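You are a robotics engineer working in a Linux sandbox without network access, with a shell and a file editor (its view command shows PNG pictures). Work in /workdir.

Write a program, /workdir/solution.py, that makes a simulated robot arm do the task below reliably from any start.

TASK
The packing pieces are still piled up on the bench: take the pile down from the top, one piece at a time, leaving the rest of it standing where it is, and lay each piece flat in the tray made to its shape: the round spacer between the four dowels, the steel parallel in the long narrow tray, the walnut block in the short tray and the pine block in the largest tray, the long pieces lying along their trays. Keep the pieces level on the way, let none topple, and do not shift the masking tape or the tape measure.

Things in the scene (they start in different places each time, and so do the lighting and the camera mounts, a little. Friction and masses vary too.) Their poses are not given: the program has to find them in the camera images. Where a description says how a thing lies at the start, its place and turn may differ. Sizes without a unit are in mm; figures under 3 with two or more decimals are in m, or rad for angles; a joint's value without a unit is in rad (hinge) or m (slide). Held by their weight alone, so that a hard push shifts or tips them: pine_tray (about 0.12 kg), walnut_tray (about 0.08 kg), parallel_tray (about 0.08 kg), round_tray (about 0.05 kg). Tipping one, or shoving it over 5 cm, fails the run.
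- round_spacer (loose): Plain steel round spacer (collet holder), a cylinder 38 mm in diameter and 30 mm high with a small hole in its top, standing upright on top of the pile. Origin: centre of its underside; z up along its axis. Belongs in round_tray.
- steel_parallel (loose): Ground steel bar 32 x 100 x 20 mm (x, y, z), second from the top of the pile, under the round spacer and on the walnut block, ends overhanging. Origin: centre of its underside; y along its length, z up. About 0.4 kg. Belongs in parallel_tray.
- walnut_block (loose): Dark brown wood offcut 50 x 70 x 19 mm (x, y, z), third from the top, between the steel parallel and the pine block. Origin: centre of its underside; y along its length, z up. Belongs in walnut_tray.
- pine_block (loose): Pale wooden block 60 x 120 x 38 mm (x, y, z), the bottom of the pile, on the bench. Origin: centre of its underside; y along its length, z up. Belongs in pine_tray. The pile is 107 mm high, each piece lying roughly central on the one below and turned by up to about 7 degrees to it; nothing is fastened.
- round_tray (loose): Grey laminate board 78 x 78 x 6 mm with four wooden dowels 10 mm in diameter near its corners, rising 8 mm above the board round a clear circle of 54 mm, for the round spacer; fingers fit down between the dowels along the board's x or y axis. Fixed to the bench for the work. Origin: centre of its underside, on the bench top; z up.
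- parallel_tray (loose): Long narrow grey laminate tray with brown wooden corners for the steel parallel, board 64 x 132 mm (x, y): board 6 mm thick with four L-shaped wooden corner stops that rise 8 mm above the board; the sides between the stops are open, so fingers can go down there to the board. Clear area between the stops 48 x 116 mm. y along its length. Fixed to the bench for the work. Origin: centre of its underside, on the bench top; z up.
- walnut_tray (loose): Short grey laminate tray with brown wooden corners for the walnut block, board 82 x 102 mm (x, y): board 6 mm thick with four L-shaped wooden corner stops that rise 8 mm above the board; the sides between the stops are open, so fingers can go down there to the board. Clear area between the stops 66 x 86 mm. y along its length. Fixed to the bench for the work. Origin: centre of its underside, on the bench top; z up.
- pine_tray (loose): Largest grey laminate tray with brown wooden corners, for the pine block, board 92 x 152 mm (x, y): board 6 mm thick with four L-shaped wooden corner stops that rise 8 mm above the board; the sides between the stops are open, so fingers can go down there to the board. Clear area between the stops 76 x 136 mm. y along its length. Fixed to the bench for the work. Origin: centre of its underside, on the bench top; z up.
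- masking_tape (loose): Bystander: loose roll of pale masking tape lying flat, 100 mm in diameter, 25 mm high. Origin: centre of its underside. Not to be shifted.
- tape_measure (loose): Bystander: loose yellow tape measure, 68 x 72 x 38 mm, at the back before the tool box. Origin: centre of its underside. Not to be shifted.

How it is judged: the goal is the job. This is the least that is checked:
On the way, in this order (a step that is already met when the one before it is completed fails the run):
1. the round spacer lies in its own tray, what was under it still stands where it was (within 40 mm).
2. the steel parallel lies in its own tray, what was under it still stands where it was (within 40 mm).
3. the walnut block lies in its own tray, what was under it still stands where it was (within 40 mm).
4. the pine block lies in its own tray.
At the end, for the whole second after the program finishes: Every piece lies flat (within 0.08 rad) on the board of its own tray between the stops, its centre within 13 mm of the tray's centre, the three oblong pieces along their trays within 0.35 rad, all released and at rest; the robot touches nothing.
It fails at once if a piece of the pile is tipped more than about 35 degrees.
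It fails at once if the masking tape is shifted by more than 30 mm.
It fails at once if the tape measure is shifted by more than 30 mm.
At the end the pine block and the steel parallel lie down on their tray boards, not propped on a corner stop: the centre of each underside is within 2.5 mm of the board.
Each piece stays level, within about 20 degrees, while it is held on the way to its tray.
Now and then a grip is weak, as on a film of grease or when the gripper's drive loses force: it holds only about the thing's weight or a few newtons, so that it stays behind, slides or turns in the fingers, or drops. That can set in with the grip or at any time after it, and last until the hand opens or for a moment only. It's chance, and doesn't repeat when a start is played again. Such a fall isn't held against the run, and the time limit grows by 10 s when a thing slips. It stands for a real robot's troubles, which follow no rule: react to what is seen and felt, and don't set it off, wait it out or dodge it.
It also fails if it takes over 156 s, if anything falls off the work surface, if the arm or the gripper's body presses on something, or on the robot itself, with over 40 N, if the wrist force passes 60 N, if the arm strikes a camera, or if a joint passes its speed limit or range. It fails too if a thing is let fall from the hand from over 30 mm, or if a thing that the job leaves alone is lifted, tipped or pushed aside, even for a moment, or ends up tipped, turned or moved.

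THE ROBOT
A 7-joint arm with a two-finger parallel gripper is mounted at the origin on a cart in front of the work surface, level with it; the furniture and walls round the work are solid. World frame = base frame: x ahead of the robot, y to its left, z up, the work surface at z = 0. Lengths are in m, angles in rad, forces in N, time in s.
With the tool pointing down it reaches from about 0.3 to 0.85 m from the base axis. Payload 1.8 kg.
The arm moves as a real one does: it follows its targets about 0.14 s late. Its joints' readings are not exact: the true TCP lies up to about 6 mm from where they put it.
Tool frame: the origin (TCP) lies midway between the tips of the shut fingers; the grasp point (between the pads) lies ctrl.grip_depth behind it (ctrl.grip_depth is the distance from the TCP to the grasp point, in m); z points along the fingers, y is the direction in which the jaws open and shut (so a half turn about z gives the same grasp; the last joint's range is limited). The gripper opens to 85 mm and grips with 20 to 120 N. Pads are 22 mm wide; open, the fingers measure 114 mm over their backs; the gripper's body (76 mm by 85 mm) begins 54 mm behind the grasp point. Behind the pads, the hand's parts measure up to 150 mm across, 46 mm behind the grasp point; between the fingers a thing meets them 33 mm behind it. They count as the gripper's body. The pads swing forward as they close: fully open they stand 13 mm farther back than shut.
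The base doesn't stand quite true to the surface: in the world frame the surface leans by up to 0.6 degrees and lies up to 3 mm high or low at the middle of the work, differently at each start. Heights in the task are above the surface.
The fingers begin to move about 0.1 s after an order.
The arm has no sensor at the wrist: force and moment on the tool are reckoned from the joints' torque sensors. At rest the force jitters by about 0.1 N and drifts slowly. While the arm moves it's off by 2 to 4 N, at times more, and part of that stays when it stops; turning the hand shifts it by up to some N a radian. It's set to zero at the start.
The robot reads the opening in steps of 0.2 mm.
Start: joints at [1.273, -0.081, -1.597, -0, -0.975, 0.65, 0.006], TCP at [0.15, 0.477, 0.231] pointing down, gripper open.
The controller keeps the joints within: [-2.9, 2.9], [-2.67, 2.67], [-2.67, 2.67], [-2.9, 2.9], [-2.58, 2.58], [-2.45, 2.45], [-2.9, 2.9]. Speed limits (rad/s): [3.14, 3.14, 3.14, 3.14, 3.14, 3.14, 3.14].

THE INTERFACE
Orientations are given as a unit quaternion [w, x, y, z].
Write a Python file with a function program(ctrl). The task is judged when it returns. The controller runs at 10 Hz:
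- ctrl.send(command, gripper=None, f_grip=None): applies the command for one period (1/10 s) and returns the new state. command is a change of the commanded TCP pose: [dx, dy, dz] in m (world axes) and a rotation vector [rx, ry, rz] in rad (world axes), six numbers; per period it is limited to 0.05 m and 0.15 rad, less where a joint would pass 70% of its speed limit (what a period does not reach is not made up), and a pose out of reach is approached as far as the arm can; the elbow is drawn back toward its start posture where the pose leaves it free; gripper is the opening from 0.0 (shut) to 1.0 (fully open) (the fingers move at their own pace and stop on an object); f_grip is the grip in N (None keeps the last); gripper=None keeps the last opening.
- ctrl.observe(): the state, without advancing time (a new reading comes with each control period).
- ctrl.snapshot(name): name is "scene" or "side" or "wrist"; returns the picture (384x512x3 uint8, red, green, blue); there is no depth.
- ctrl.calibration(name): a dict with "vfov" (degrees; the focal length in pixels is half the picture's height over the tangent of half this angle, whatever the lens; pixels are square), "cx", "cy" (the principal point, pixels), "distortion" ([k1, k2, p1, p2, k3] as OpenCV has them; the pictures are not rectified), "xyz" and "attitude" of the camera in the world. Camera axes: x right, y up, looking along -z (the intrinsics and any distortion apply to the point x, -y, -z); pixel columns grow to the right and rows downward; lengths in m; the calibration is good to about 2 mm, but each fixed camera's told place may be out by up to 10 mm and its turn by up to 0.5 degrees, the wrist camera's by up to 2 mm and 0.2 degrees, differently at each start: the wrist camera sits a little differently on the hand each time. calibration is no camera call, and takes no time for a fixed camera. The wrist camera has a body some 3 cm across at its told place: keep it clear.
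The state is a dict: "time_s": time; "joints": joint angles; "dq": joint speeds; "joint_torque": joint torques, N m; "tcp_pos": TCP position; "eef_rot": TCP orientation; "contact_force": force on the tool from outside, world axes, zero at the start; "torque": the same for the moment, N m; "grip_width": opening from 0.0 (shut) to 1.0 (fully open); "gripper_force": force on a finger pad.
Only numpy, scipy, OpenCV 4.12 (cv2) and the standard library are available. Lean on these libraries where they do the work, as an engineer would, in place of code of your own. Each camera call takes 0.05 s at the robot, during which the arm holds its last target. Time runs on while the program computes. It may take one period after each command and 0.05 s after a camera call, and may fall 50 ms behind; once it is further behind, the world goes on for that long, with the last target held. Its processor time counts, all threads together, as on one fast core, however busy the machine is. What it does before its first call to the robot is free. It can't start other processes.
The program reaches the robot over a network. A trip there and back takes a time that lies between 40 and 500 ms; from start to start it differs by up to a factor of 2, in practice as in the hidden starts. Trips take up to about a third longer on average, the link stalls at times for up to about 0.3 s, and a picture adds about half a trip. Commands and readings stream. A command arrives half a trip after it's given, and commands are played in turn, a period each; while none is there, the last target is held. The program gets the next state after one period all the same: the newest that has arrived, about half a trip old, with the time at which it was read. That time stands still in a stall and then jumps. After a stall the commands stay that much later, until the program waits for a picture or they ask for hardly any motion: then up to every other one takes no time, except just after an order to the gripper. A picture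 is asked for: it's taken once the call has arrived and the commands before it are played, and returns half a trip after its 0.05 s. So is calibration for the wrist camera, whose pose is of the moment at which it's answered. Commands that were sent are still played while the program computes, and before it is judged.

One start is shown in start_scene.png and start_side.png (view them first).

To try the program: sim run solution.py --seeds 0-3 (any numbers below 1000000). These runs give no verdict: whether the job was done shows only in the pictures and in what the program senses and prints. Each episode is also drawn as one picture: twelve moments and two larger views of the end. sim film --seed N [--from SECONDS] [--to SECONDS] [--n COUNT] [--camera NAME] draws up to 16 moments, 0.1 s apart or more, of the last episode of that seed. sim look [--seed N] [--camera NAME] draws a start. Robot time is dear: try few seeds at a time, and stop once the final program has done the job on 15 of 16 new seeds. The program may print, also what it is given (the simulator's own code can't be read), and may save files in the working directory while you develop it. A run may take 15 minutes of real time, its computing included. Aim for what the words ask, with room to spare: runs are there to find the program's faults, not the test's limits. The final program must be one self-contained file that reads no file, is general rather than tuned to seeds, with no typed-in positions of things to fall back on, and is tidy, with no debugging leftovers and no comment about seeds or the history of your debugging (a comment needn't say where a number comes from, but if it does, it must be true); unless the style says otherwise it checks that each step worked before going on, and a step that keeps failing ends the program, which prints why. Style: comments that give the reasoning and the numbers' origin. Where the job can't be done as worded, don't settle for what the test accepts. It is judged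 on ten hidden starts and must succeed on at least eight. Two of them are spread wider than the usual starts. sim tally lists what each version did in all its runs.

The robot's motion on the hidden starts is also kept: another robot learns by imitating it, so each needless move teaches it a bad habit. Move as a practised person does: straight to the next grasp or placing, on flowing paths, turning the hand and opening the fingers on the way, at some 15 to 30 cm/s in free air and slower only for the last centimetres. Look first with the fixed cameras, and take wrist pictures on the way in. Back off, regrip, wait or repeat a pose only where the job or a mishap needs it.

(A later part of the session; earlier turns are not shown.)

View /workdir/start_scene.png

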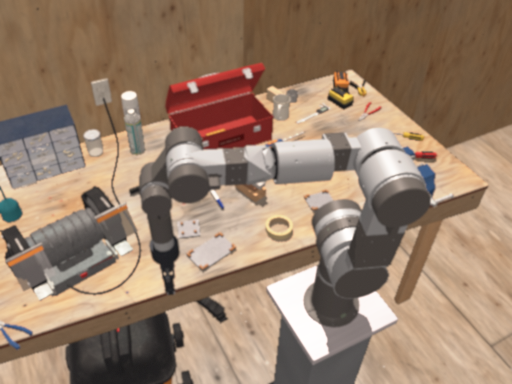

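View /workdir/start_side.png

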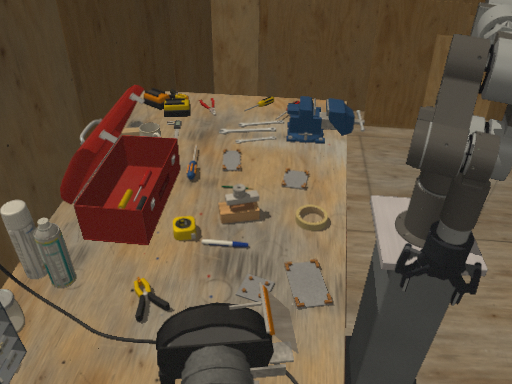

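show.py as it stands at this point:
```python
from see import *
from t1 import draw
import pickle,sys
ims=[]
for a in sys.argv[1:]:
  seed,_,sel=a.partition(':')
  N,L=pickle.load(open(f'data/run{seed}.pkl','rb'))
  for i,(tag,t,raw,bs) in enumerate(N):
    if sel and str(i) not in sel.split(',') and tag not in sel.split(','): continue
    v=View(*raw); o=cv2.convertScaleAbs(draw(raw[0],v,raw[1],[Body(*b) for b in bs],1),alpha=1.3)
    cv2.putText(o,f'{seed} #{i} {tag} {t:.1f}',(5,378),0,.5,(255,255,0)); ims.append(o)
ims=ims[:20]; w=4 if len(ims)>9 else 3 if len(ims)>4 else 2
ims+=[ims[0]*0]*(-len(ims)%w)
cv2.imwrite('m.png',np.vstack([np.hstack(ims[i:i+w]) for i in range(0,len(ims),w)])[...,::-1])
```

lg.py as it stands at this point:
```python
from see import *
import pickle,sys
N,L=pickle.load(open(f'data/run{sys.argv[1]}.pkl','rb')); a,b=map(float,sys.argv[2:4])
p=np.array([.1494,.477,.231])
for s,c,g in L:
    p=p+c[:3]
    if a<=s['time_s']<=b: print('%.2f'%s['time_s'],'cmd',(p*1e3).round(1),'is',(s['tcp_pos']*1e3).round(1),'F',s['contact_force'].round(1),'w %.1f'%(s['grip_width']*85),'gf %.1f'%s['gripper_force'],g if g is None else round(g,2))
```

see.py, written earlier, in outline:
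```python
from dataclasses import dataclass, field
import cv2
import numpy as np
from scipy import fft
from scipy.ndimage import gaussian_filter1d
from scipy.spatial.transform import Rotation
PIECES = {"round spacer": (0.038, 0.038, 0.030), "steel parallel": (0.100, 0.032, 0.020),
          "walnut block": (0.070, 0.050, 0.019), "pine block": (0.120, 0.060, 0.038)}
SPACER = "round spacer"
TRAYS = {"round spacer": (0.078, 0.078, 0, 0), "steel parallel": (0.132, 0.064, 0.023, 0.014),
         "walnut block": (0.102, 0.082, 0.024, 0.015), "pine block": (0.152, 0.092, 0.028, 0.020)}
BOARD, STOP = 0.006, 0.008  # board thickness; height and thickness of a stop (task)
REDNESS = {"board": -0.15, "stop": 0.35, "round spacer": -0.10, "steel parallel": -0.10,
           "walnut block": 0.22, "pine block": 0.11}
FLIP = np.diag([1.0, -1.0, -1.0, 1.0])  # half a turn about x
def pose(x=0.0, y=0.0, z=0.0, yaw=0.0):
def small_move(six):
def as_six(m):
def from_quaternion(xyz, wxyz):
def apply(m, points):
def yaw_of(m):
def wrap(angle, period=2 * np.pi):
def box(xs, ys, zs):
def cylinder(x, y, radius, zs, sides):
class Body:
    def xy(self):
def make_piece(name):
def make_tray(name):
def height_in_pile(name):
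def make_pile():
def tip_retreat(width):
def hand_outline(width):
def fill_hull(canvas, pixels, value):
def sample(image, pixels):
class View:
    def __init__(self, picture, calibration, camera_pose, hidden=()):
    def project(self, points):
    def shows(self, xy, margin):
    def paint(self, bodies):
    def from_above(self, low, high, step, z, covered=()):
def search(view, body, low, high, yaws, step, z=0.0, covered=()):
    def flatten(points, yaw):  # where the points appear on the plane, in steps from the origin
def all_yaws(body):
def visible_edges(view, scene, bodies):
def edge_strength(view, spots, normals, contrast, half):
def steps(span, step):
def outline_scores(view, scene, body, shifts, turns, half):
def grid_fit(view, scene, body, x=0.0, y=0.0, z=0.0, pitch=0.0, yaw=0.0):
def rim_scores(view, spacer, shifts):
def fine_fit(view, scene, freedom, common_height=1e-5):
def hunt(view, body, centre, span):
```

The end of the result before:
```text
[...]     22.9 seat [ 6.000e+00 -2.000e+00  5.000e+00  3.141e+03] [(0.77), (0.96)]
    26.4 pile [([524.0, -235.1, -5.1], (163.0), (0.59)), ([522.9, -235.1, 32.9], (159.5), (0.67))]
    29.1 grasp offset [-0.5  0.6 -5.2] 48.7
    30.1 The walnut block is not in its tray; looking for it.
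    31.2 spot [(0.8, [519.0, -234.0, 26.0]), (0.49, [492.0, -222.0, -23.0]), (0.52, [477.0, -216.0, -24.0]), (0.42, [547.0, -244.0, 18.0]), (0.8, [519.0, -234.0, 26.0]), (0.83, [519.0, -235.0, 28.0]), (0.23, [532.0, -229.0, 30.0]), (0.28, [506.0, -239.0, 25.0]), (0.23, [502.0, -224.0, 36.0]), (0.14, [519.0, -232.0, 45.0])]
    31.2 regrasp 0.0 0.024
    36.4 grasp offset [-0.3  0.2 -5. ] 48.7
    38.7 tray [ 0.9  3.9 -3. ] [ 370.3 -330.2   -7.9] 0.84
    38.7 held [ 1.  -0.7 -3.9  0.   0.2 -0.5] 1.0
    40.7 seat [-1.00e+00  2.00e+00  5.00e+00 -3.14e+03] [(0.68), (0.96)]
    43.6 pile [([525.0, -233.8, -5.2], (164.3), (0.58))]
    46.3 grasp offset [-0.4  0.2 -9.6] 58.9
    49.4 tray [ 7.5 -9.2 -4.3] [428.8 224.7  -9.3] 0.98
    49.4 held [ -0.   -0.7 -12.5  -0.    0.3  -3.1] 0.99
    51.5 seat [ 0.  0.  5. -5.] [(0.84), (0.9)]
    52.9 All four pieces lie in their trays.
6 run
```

```bash
cd /workdir; python3 show.py 8:pile,spot 6:pile 11:pile,spot; python3 lg.py 11 28.5 31.2; python3 lg.py 11 21 23;
```

View /workdir/m.png

```text
28.52 cmd [ 522.3 -235.1   37.3] is [ 522.5 -235.2   38.4] F [-2.9  2.9  2.2] w 73.9 gf 0.0 None
28.66 cmd [ 522.3 -235.1   37.3] is [ 522.5 -235.2   37.8] F [-3.   2.6  1.7] w 73.9 gf 0.0 None
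28.76 cmd [ 522.3 -235.1   37.3] is [ 522.6 -235.3   37.8] F [-3.   2.7  1.9] w 66.0 gf 0.0 None
28.85 cmd [ 522.3 -235.1   37.3] is [ 522.6 -235.2   37.7] F [-2.6  2.8  1.7] w 52.6 gf 0.0 None
28.96 cmd [ 522.3 -235.1   37.3] is [ 523.4 -235.9   38.1] F [-2.6  0.2  2.2] w 48.7 gf 43.7 None
29.05 cmd [ 522.3 -235.1   37.3] is [ 523.1 -235.8   38.1] F [-2.9  0.   2.8] w 48.7 gf 43.9 None
29.14 cmd [ 522.3 -235.1   39.5] is [ 523.1 -235.8   37.9] F [-2.8 -0.   1.8] w 49.4 gf 15.1 None
29.23 cmd [ 522.3 -235.1   42.9] is [ 522.6 -235.5   37.4] F [-3.   0.1  2. ] w 49.6 gf 1.4 None
29.36 cmd [ 522.3 -235.1   48.5] is [ 522.3 -235.4   37.1] F [-3.2  0.1  2.4] w 49.6 gf 1.2 None
29.46 cmd [ 522.2 -235.1   57.8] is [ 522.3 -235.4   37.1] F [-3.3  0.   2.5] w 49.6 gf 1.1 None
29.56 cmd [ 518.3 -237.5   68.4] is [ 522.2 -235.3   37.2] F [-2.9 -0.2  2. ] w 49.6 gf 1.1 None
29.66 cmd [ 509.5 -242.8   73.5] is [ 519.4 -234.1   40. ] F [-2.6  0.4  0.3] w 49.6 gf 0.9 None
29.76 cmd [ 498.6 -249.3   74.9] is [ 519.1 -234.    48.2] F [-1.5  1.4 -1.1] w 49.6 gf 1.2 None
29.86 cmd [ 487.3 -256.1   74.5] is [ 520.4 -235.1   60.6] F [-0.6  2.2  0.2] w 36.3 gf 0.0 None
29.93 cmd [ 480.5 -260.1   74.2] is [ 519.  -237.5   67.9] F [-1.   0.8  0.1] w 25.9 gf 0.0 None
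30.05 cmd [ 477.7 -261.8   74.1] is [ 512.4 -245.7   78.3] F [-0.8  1.8  1.9] w 5.8 gf 0.0 None
30.12 cmd [ 477.7 -261.8   76.3] is [ 503.5 -250.    79.7] F [-1.8  1.4  0.6] w 0.0 gf 0.0 None
30.26 cmd [ 477.7 -261.8   79.7] is [ 489.4 -257.5   79.1] F [-1.1  1.   0.3] w 0.0 gf 0.0 None
30.35 cmd [ 477.7 -261.8   85.3] is [ 484.1 -260.8   79. ] F [-1.7  1.1  0.9] w 0.0 gf 0.0 None
30.46 cmd [ 477.8 -261.7   94.5] is [ 481.1 -262.2   79.1] F [0.8 1.4 1.7] w 0.0 gf 0.0 None
30.56 cmd [ 481.2 -259.4  108.9] is [ 479.8 -262.1   79.7] F [0.7 2.6 1.1] w 0.0 gf 0.0 None
30.66 cmd [ 490.1 -253.2  127.6] is [ 479.  -262.    82.1] F [0.8 2.  0.8] w 0.0 gf 0.0 1.0
30.75 cmd [ 501.5 -245.3  145.4] is [ 475.5 -260.2   85.3] F [-1.4  3.1 -0.4] w 0.0 gf 0.0 None
30.84 cmd [ 510.4 -239.1  158.6] is [ 475.  -259.9   94.2] F [-0.8  1.5 -0.6] w 0.0 gf 0.0 None
30.95 cmd [ 515.7 -235.4  166.5] is [ 481.9 -259.3  112.9] F [-0.2 -0.1 -0.3] w 6.0 gf 0.0 None
31.06 cmd [ 517.7 -234.   169.5] is [ 493.6 -252.9  133.7] F [-2.6  0.5  1.2] w 21.9 gf 0.0 None
31.12 cmd [ 518.  -233.8  170. ] is [ 499.9 -248.8  144. ] F [-1.   1.6 -0.2] w 30.7 gf 0.0 None
21.34 cmd [564.9 273.4  77.5] is [565.  272.7  80.2] F [ 0.2  2.4 -3.4] w 30.7 gf 40.8 None
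21.45 cmd [565.2 272.6  74.3] is [565.1 273.1  80. ] F [ 0.2  2.1 -3.1] w 30.7 gf 40.8 None
21.54 cmd [565.6 271.3  69. ] is [565.1 273.4  79.9] F [ 0.   2.2 -3.3] w 30.7 gf 40.8 None
21.65 cmd [566.3 269.2  60.3] is [565.3 273.4  79.2] F [-0.6  3.  -3.8] w 30.7 gf 40.8 None
21.75 cmd [567.2 266.3  48.2] is [565.6 273.6  77.5] F [-0.8  2.9 -3.3] w 30.7 gf 40.8 None
21.84 cmd [568.  263.8  36.2] is [568.  274.7  74.9] F [-1.1  2.1 -2.7] w 30.7 gf 40.8 None
21.94 cmd [568.4 262.2  26.7] is [568.3 273.7  67.2] F [-0.3  3.7 -3. ] w 30.7 gf 40.8 None
22.04 cmd [568.7 261.5  19.6] is [567.2 269.2  54.6] F [-0.2  2.8 -3.4] w 30.7 gf 40.8 None
22.13 cmd [568.7 261.4  14.3] is [567.1 265.6  42.5] F [ 1.1  1.  -4.3] w 30.7 gf 40.8 None
22.23 cmd [568.7 261.4  10.4] is [567.4 263.1  32. ] F [ 0.2  2.4 -4.7] w 30.7 gf 40.8 None
22.29 cmd [568.7 261.4   7.5] is [568.1 262.4  27.2] F [ 0.4  3.6 -4.7] w 30.7 gf 40.8 None
22.45 cmd [568.7 261.4   5.4] is [568.8 261.5  17.2] F [ 2.   2.8 -3.5] w 30.7 gf 40.8 None
22.55 cmd [568.7 261.4   3.9] is [568.9 261.5  12.8] F [ 0.   1.9 -4.9] w 30.7 gf 40.8 None
22.62 cmd [568.7 261.4   3.3] is [568.9 261.5  10.5] F [ 0.2  1.8 -4.2] w 30.7 gf 40.8 None
22.75 cmd [568.7 261.4   3.2] is [569.2 261.7   7.5] F [0.6 2.8 0.3] w 30.7 gf 41.1 None
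22.84 cmd [568.7 261.4   3.2] is [569.6 261.8   7.1] F [-0.2  2.4  4. ] w 30.7 gf 41.6 0.55
22.95 cmd [568.7 261.4   3.2] is [570.3 262.    6.9] F [-0.9  0.5  9. ] w 30.7 gf 42.2 None
```

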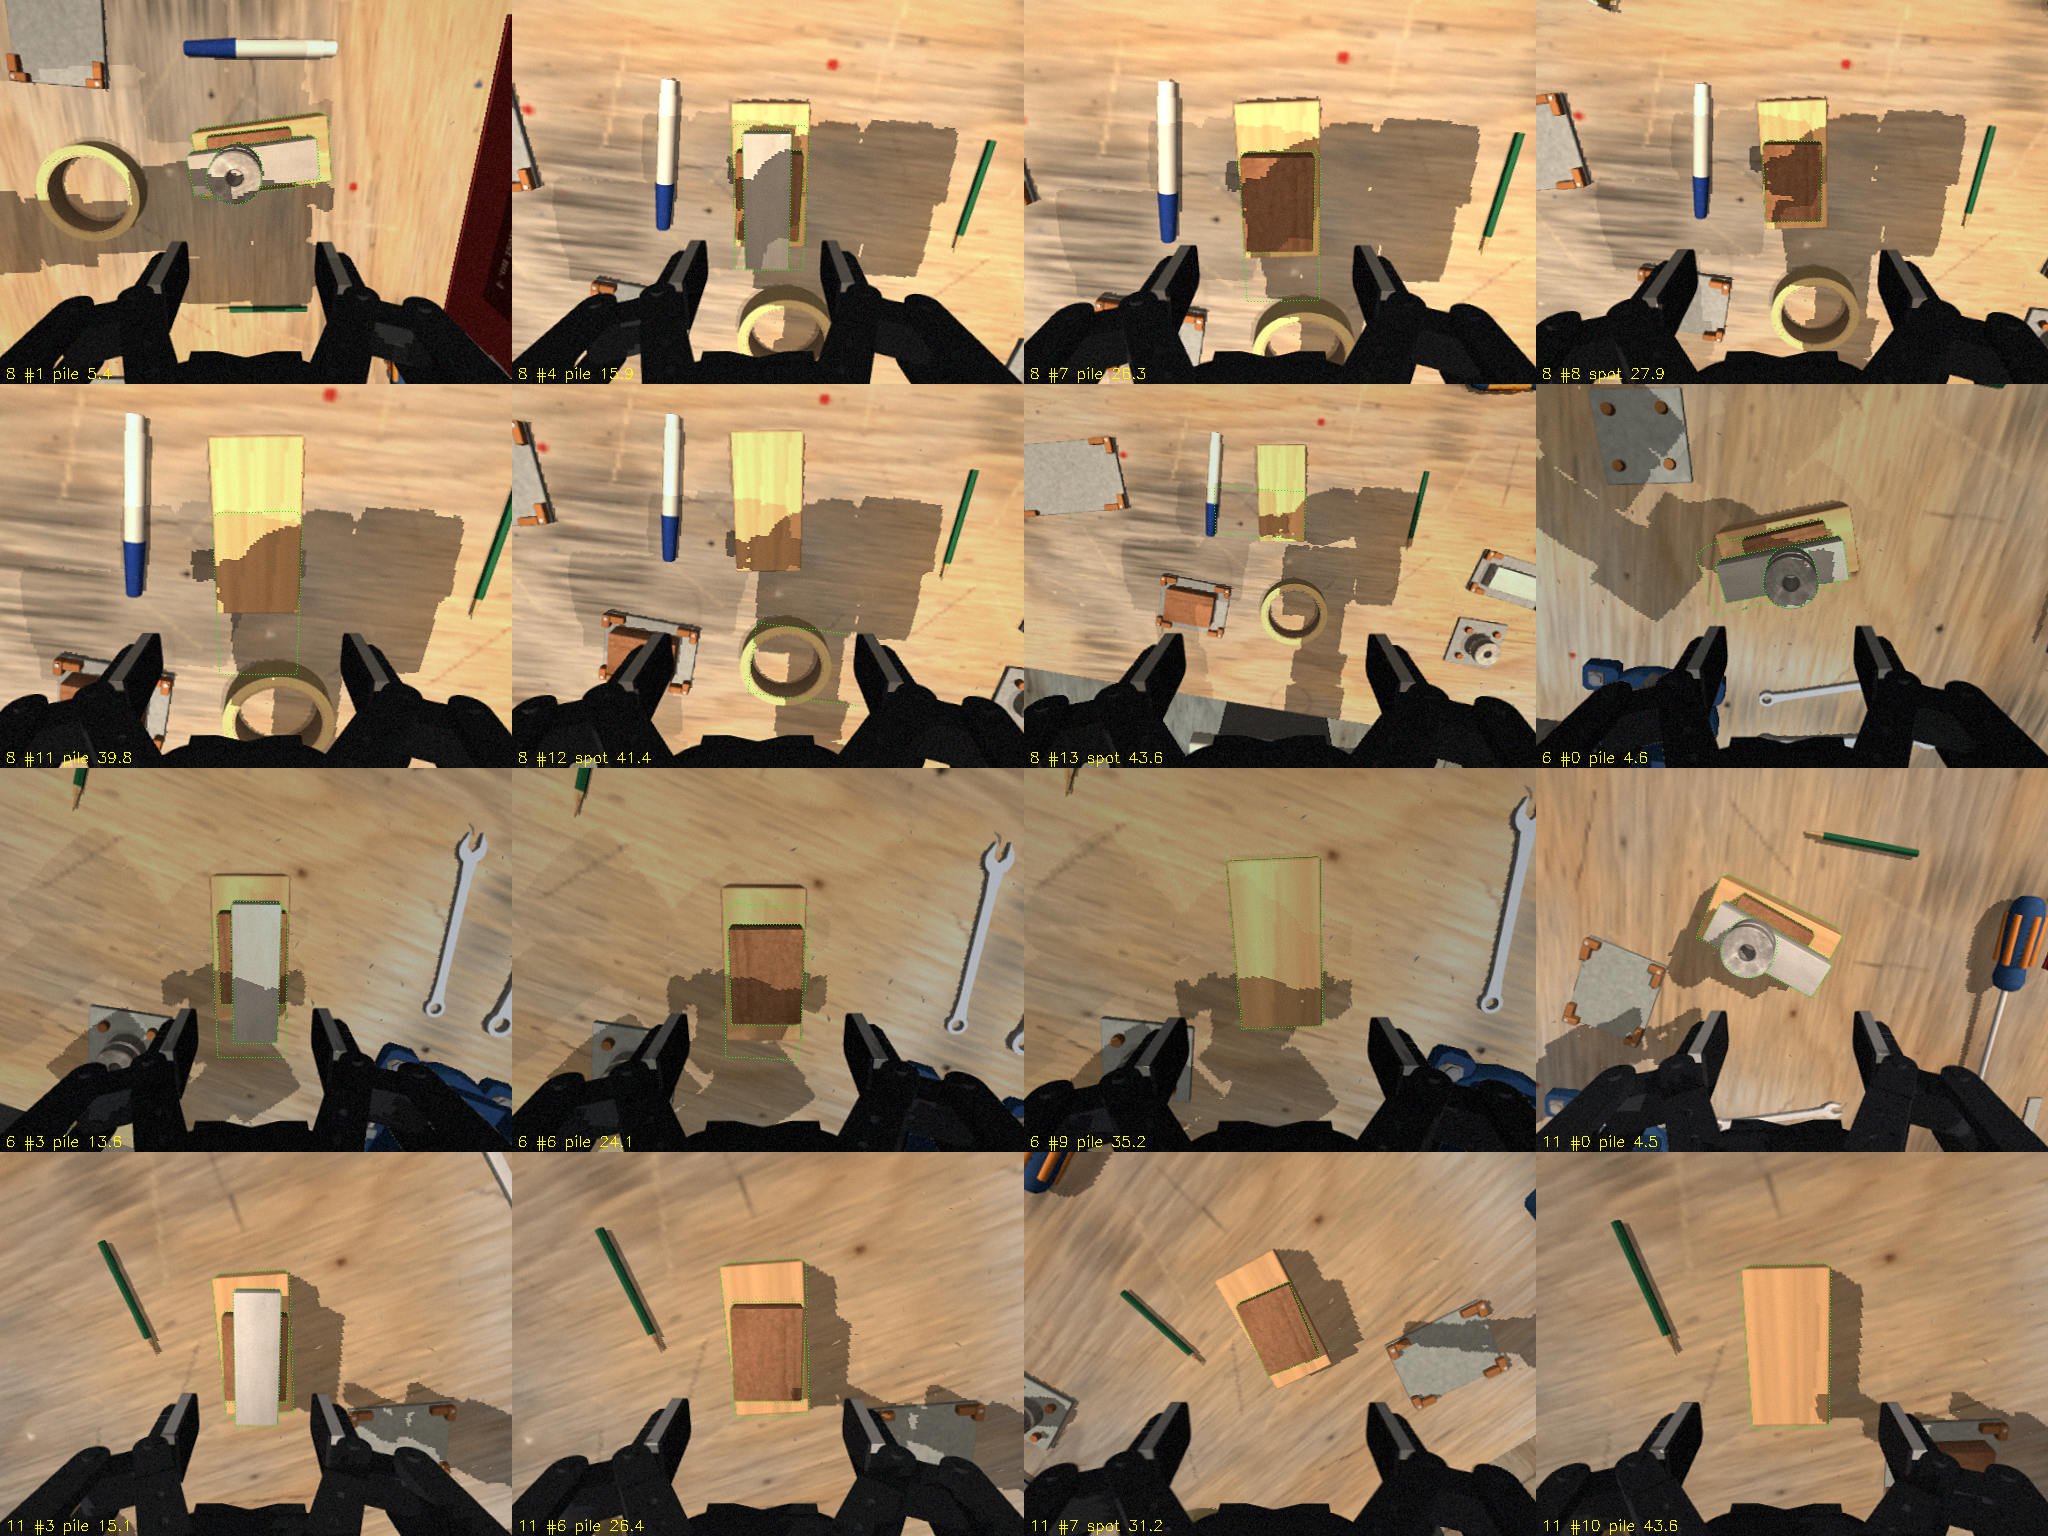

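```bash
cd /workdir; python3 - <<'E'
from see import *
import pickle,collections
C=collections.defaultdict(list); o=[]
for s in range(12):
    N,L=pickle.load(open(f'data/run{s}.pkl','rb'))
    for i,(tag,t,raw,bs) in enumerate(N):
        v=View(*raw); pic=cv2.undistort(raw[0],v.lens,raw[1]['distortion']); lg=np.log(cv2.GaussianBlur(pic.astype('f4'),(0,0),.6)+3)
        rg=lg[...,0]-lg[...,1]; gb=lg[...,1]-lg[...,2]
        if (s,i) in((8,11),(6,9),(8,7),(2,0)):
            r2=np.where(pic[...,0]>247,np.maximum(rg,.6*gb),rg)
            o.append(np.hstack([pic]+[np.dstack([np.clip(a*300+30,0,255)]*3).astype('u1') for a in (rg,r2,gb)]))
        if tag not in('pile','tray') or not bs: continue
        lab,col=v.paint([Body(*b) for b in bs]); ok=(v.clear>0)&(pic[...,0]<250)
        ring=(cv2.dilate(np.uint8(lab>0),np.ones((31,31)))>0)&(lab==0)&ok
        for c in set(col[1:]):
            m=(cv2.erode(np.uint8(col[lab]==c),np.ones((3,3)))>0)&ok
            if m.sum()>80: C[c].append((np.median(rg[m])-np.median(rg[ring]),np.median(gb[m])-np.median(gb[ring])))
for c,a in C.items(): print(c,np.percentile(a,[5,50,95],axis=0).round(2).T.tolist())
cv2.imwrite('m2.png',np.vstack(o)[...,::-1])
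E
python3 show.py 11:4,5 8:5,6
```

View /workdir/m2.png

View /workdir/m.png

```text
0.11 [[0.0, 0.1, 0.16], [0.0, 0.2, 0.26]]
0.22 [[0.17, 0.22, 0.27], [0.07, 0.16, 0.22]]
-0.1 [[-0.13, -0.08, -0.03], [-0.21, -0.11, -0.04]]
-0.15 [[-0.18, -0.1, -0.05], [-0.25, -0.13, -0.06]]
0.35 [[0.21, 0.27, 0.34], [0.17, 0.29, 0.39]]
```

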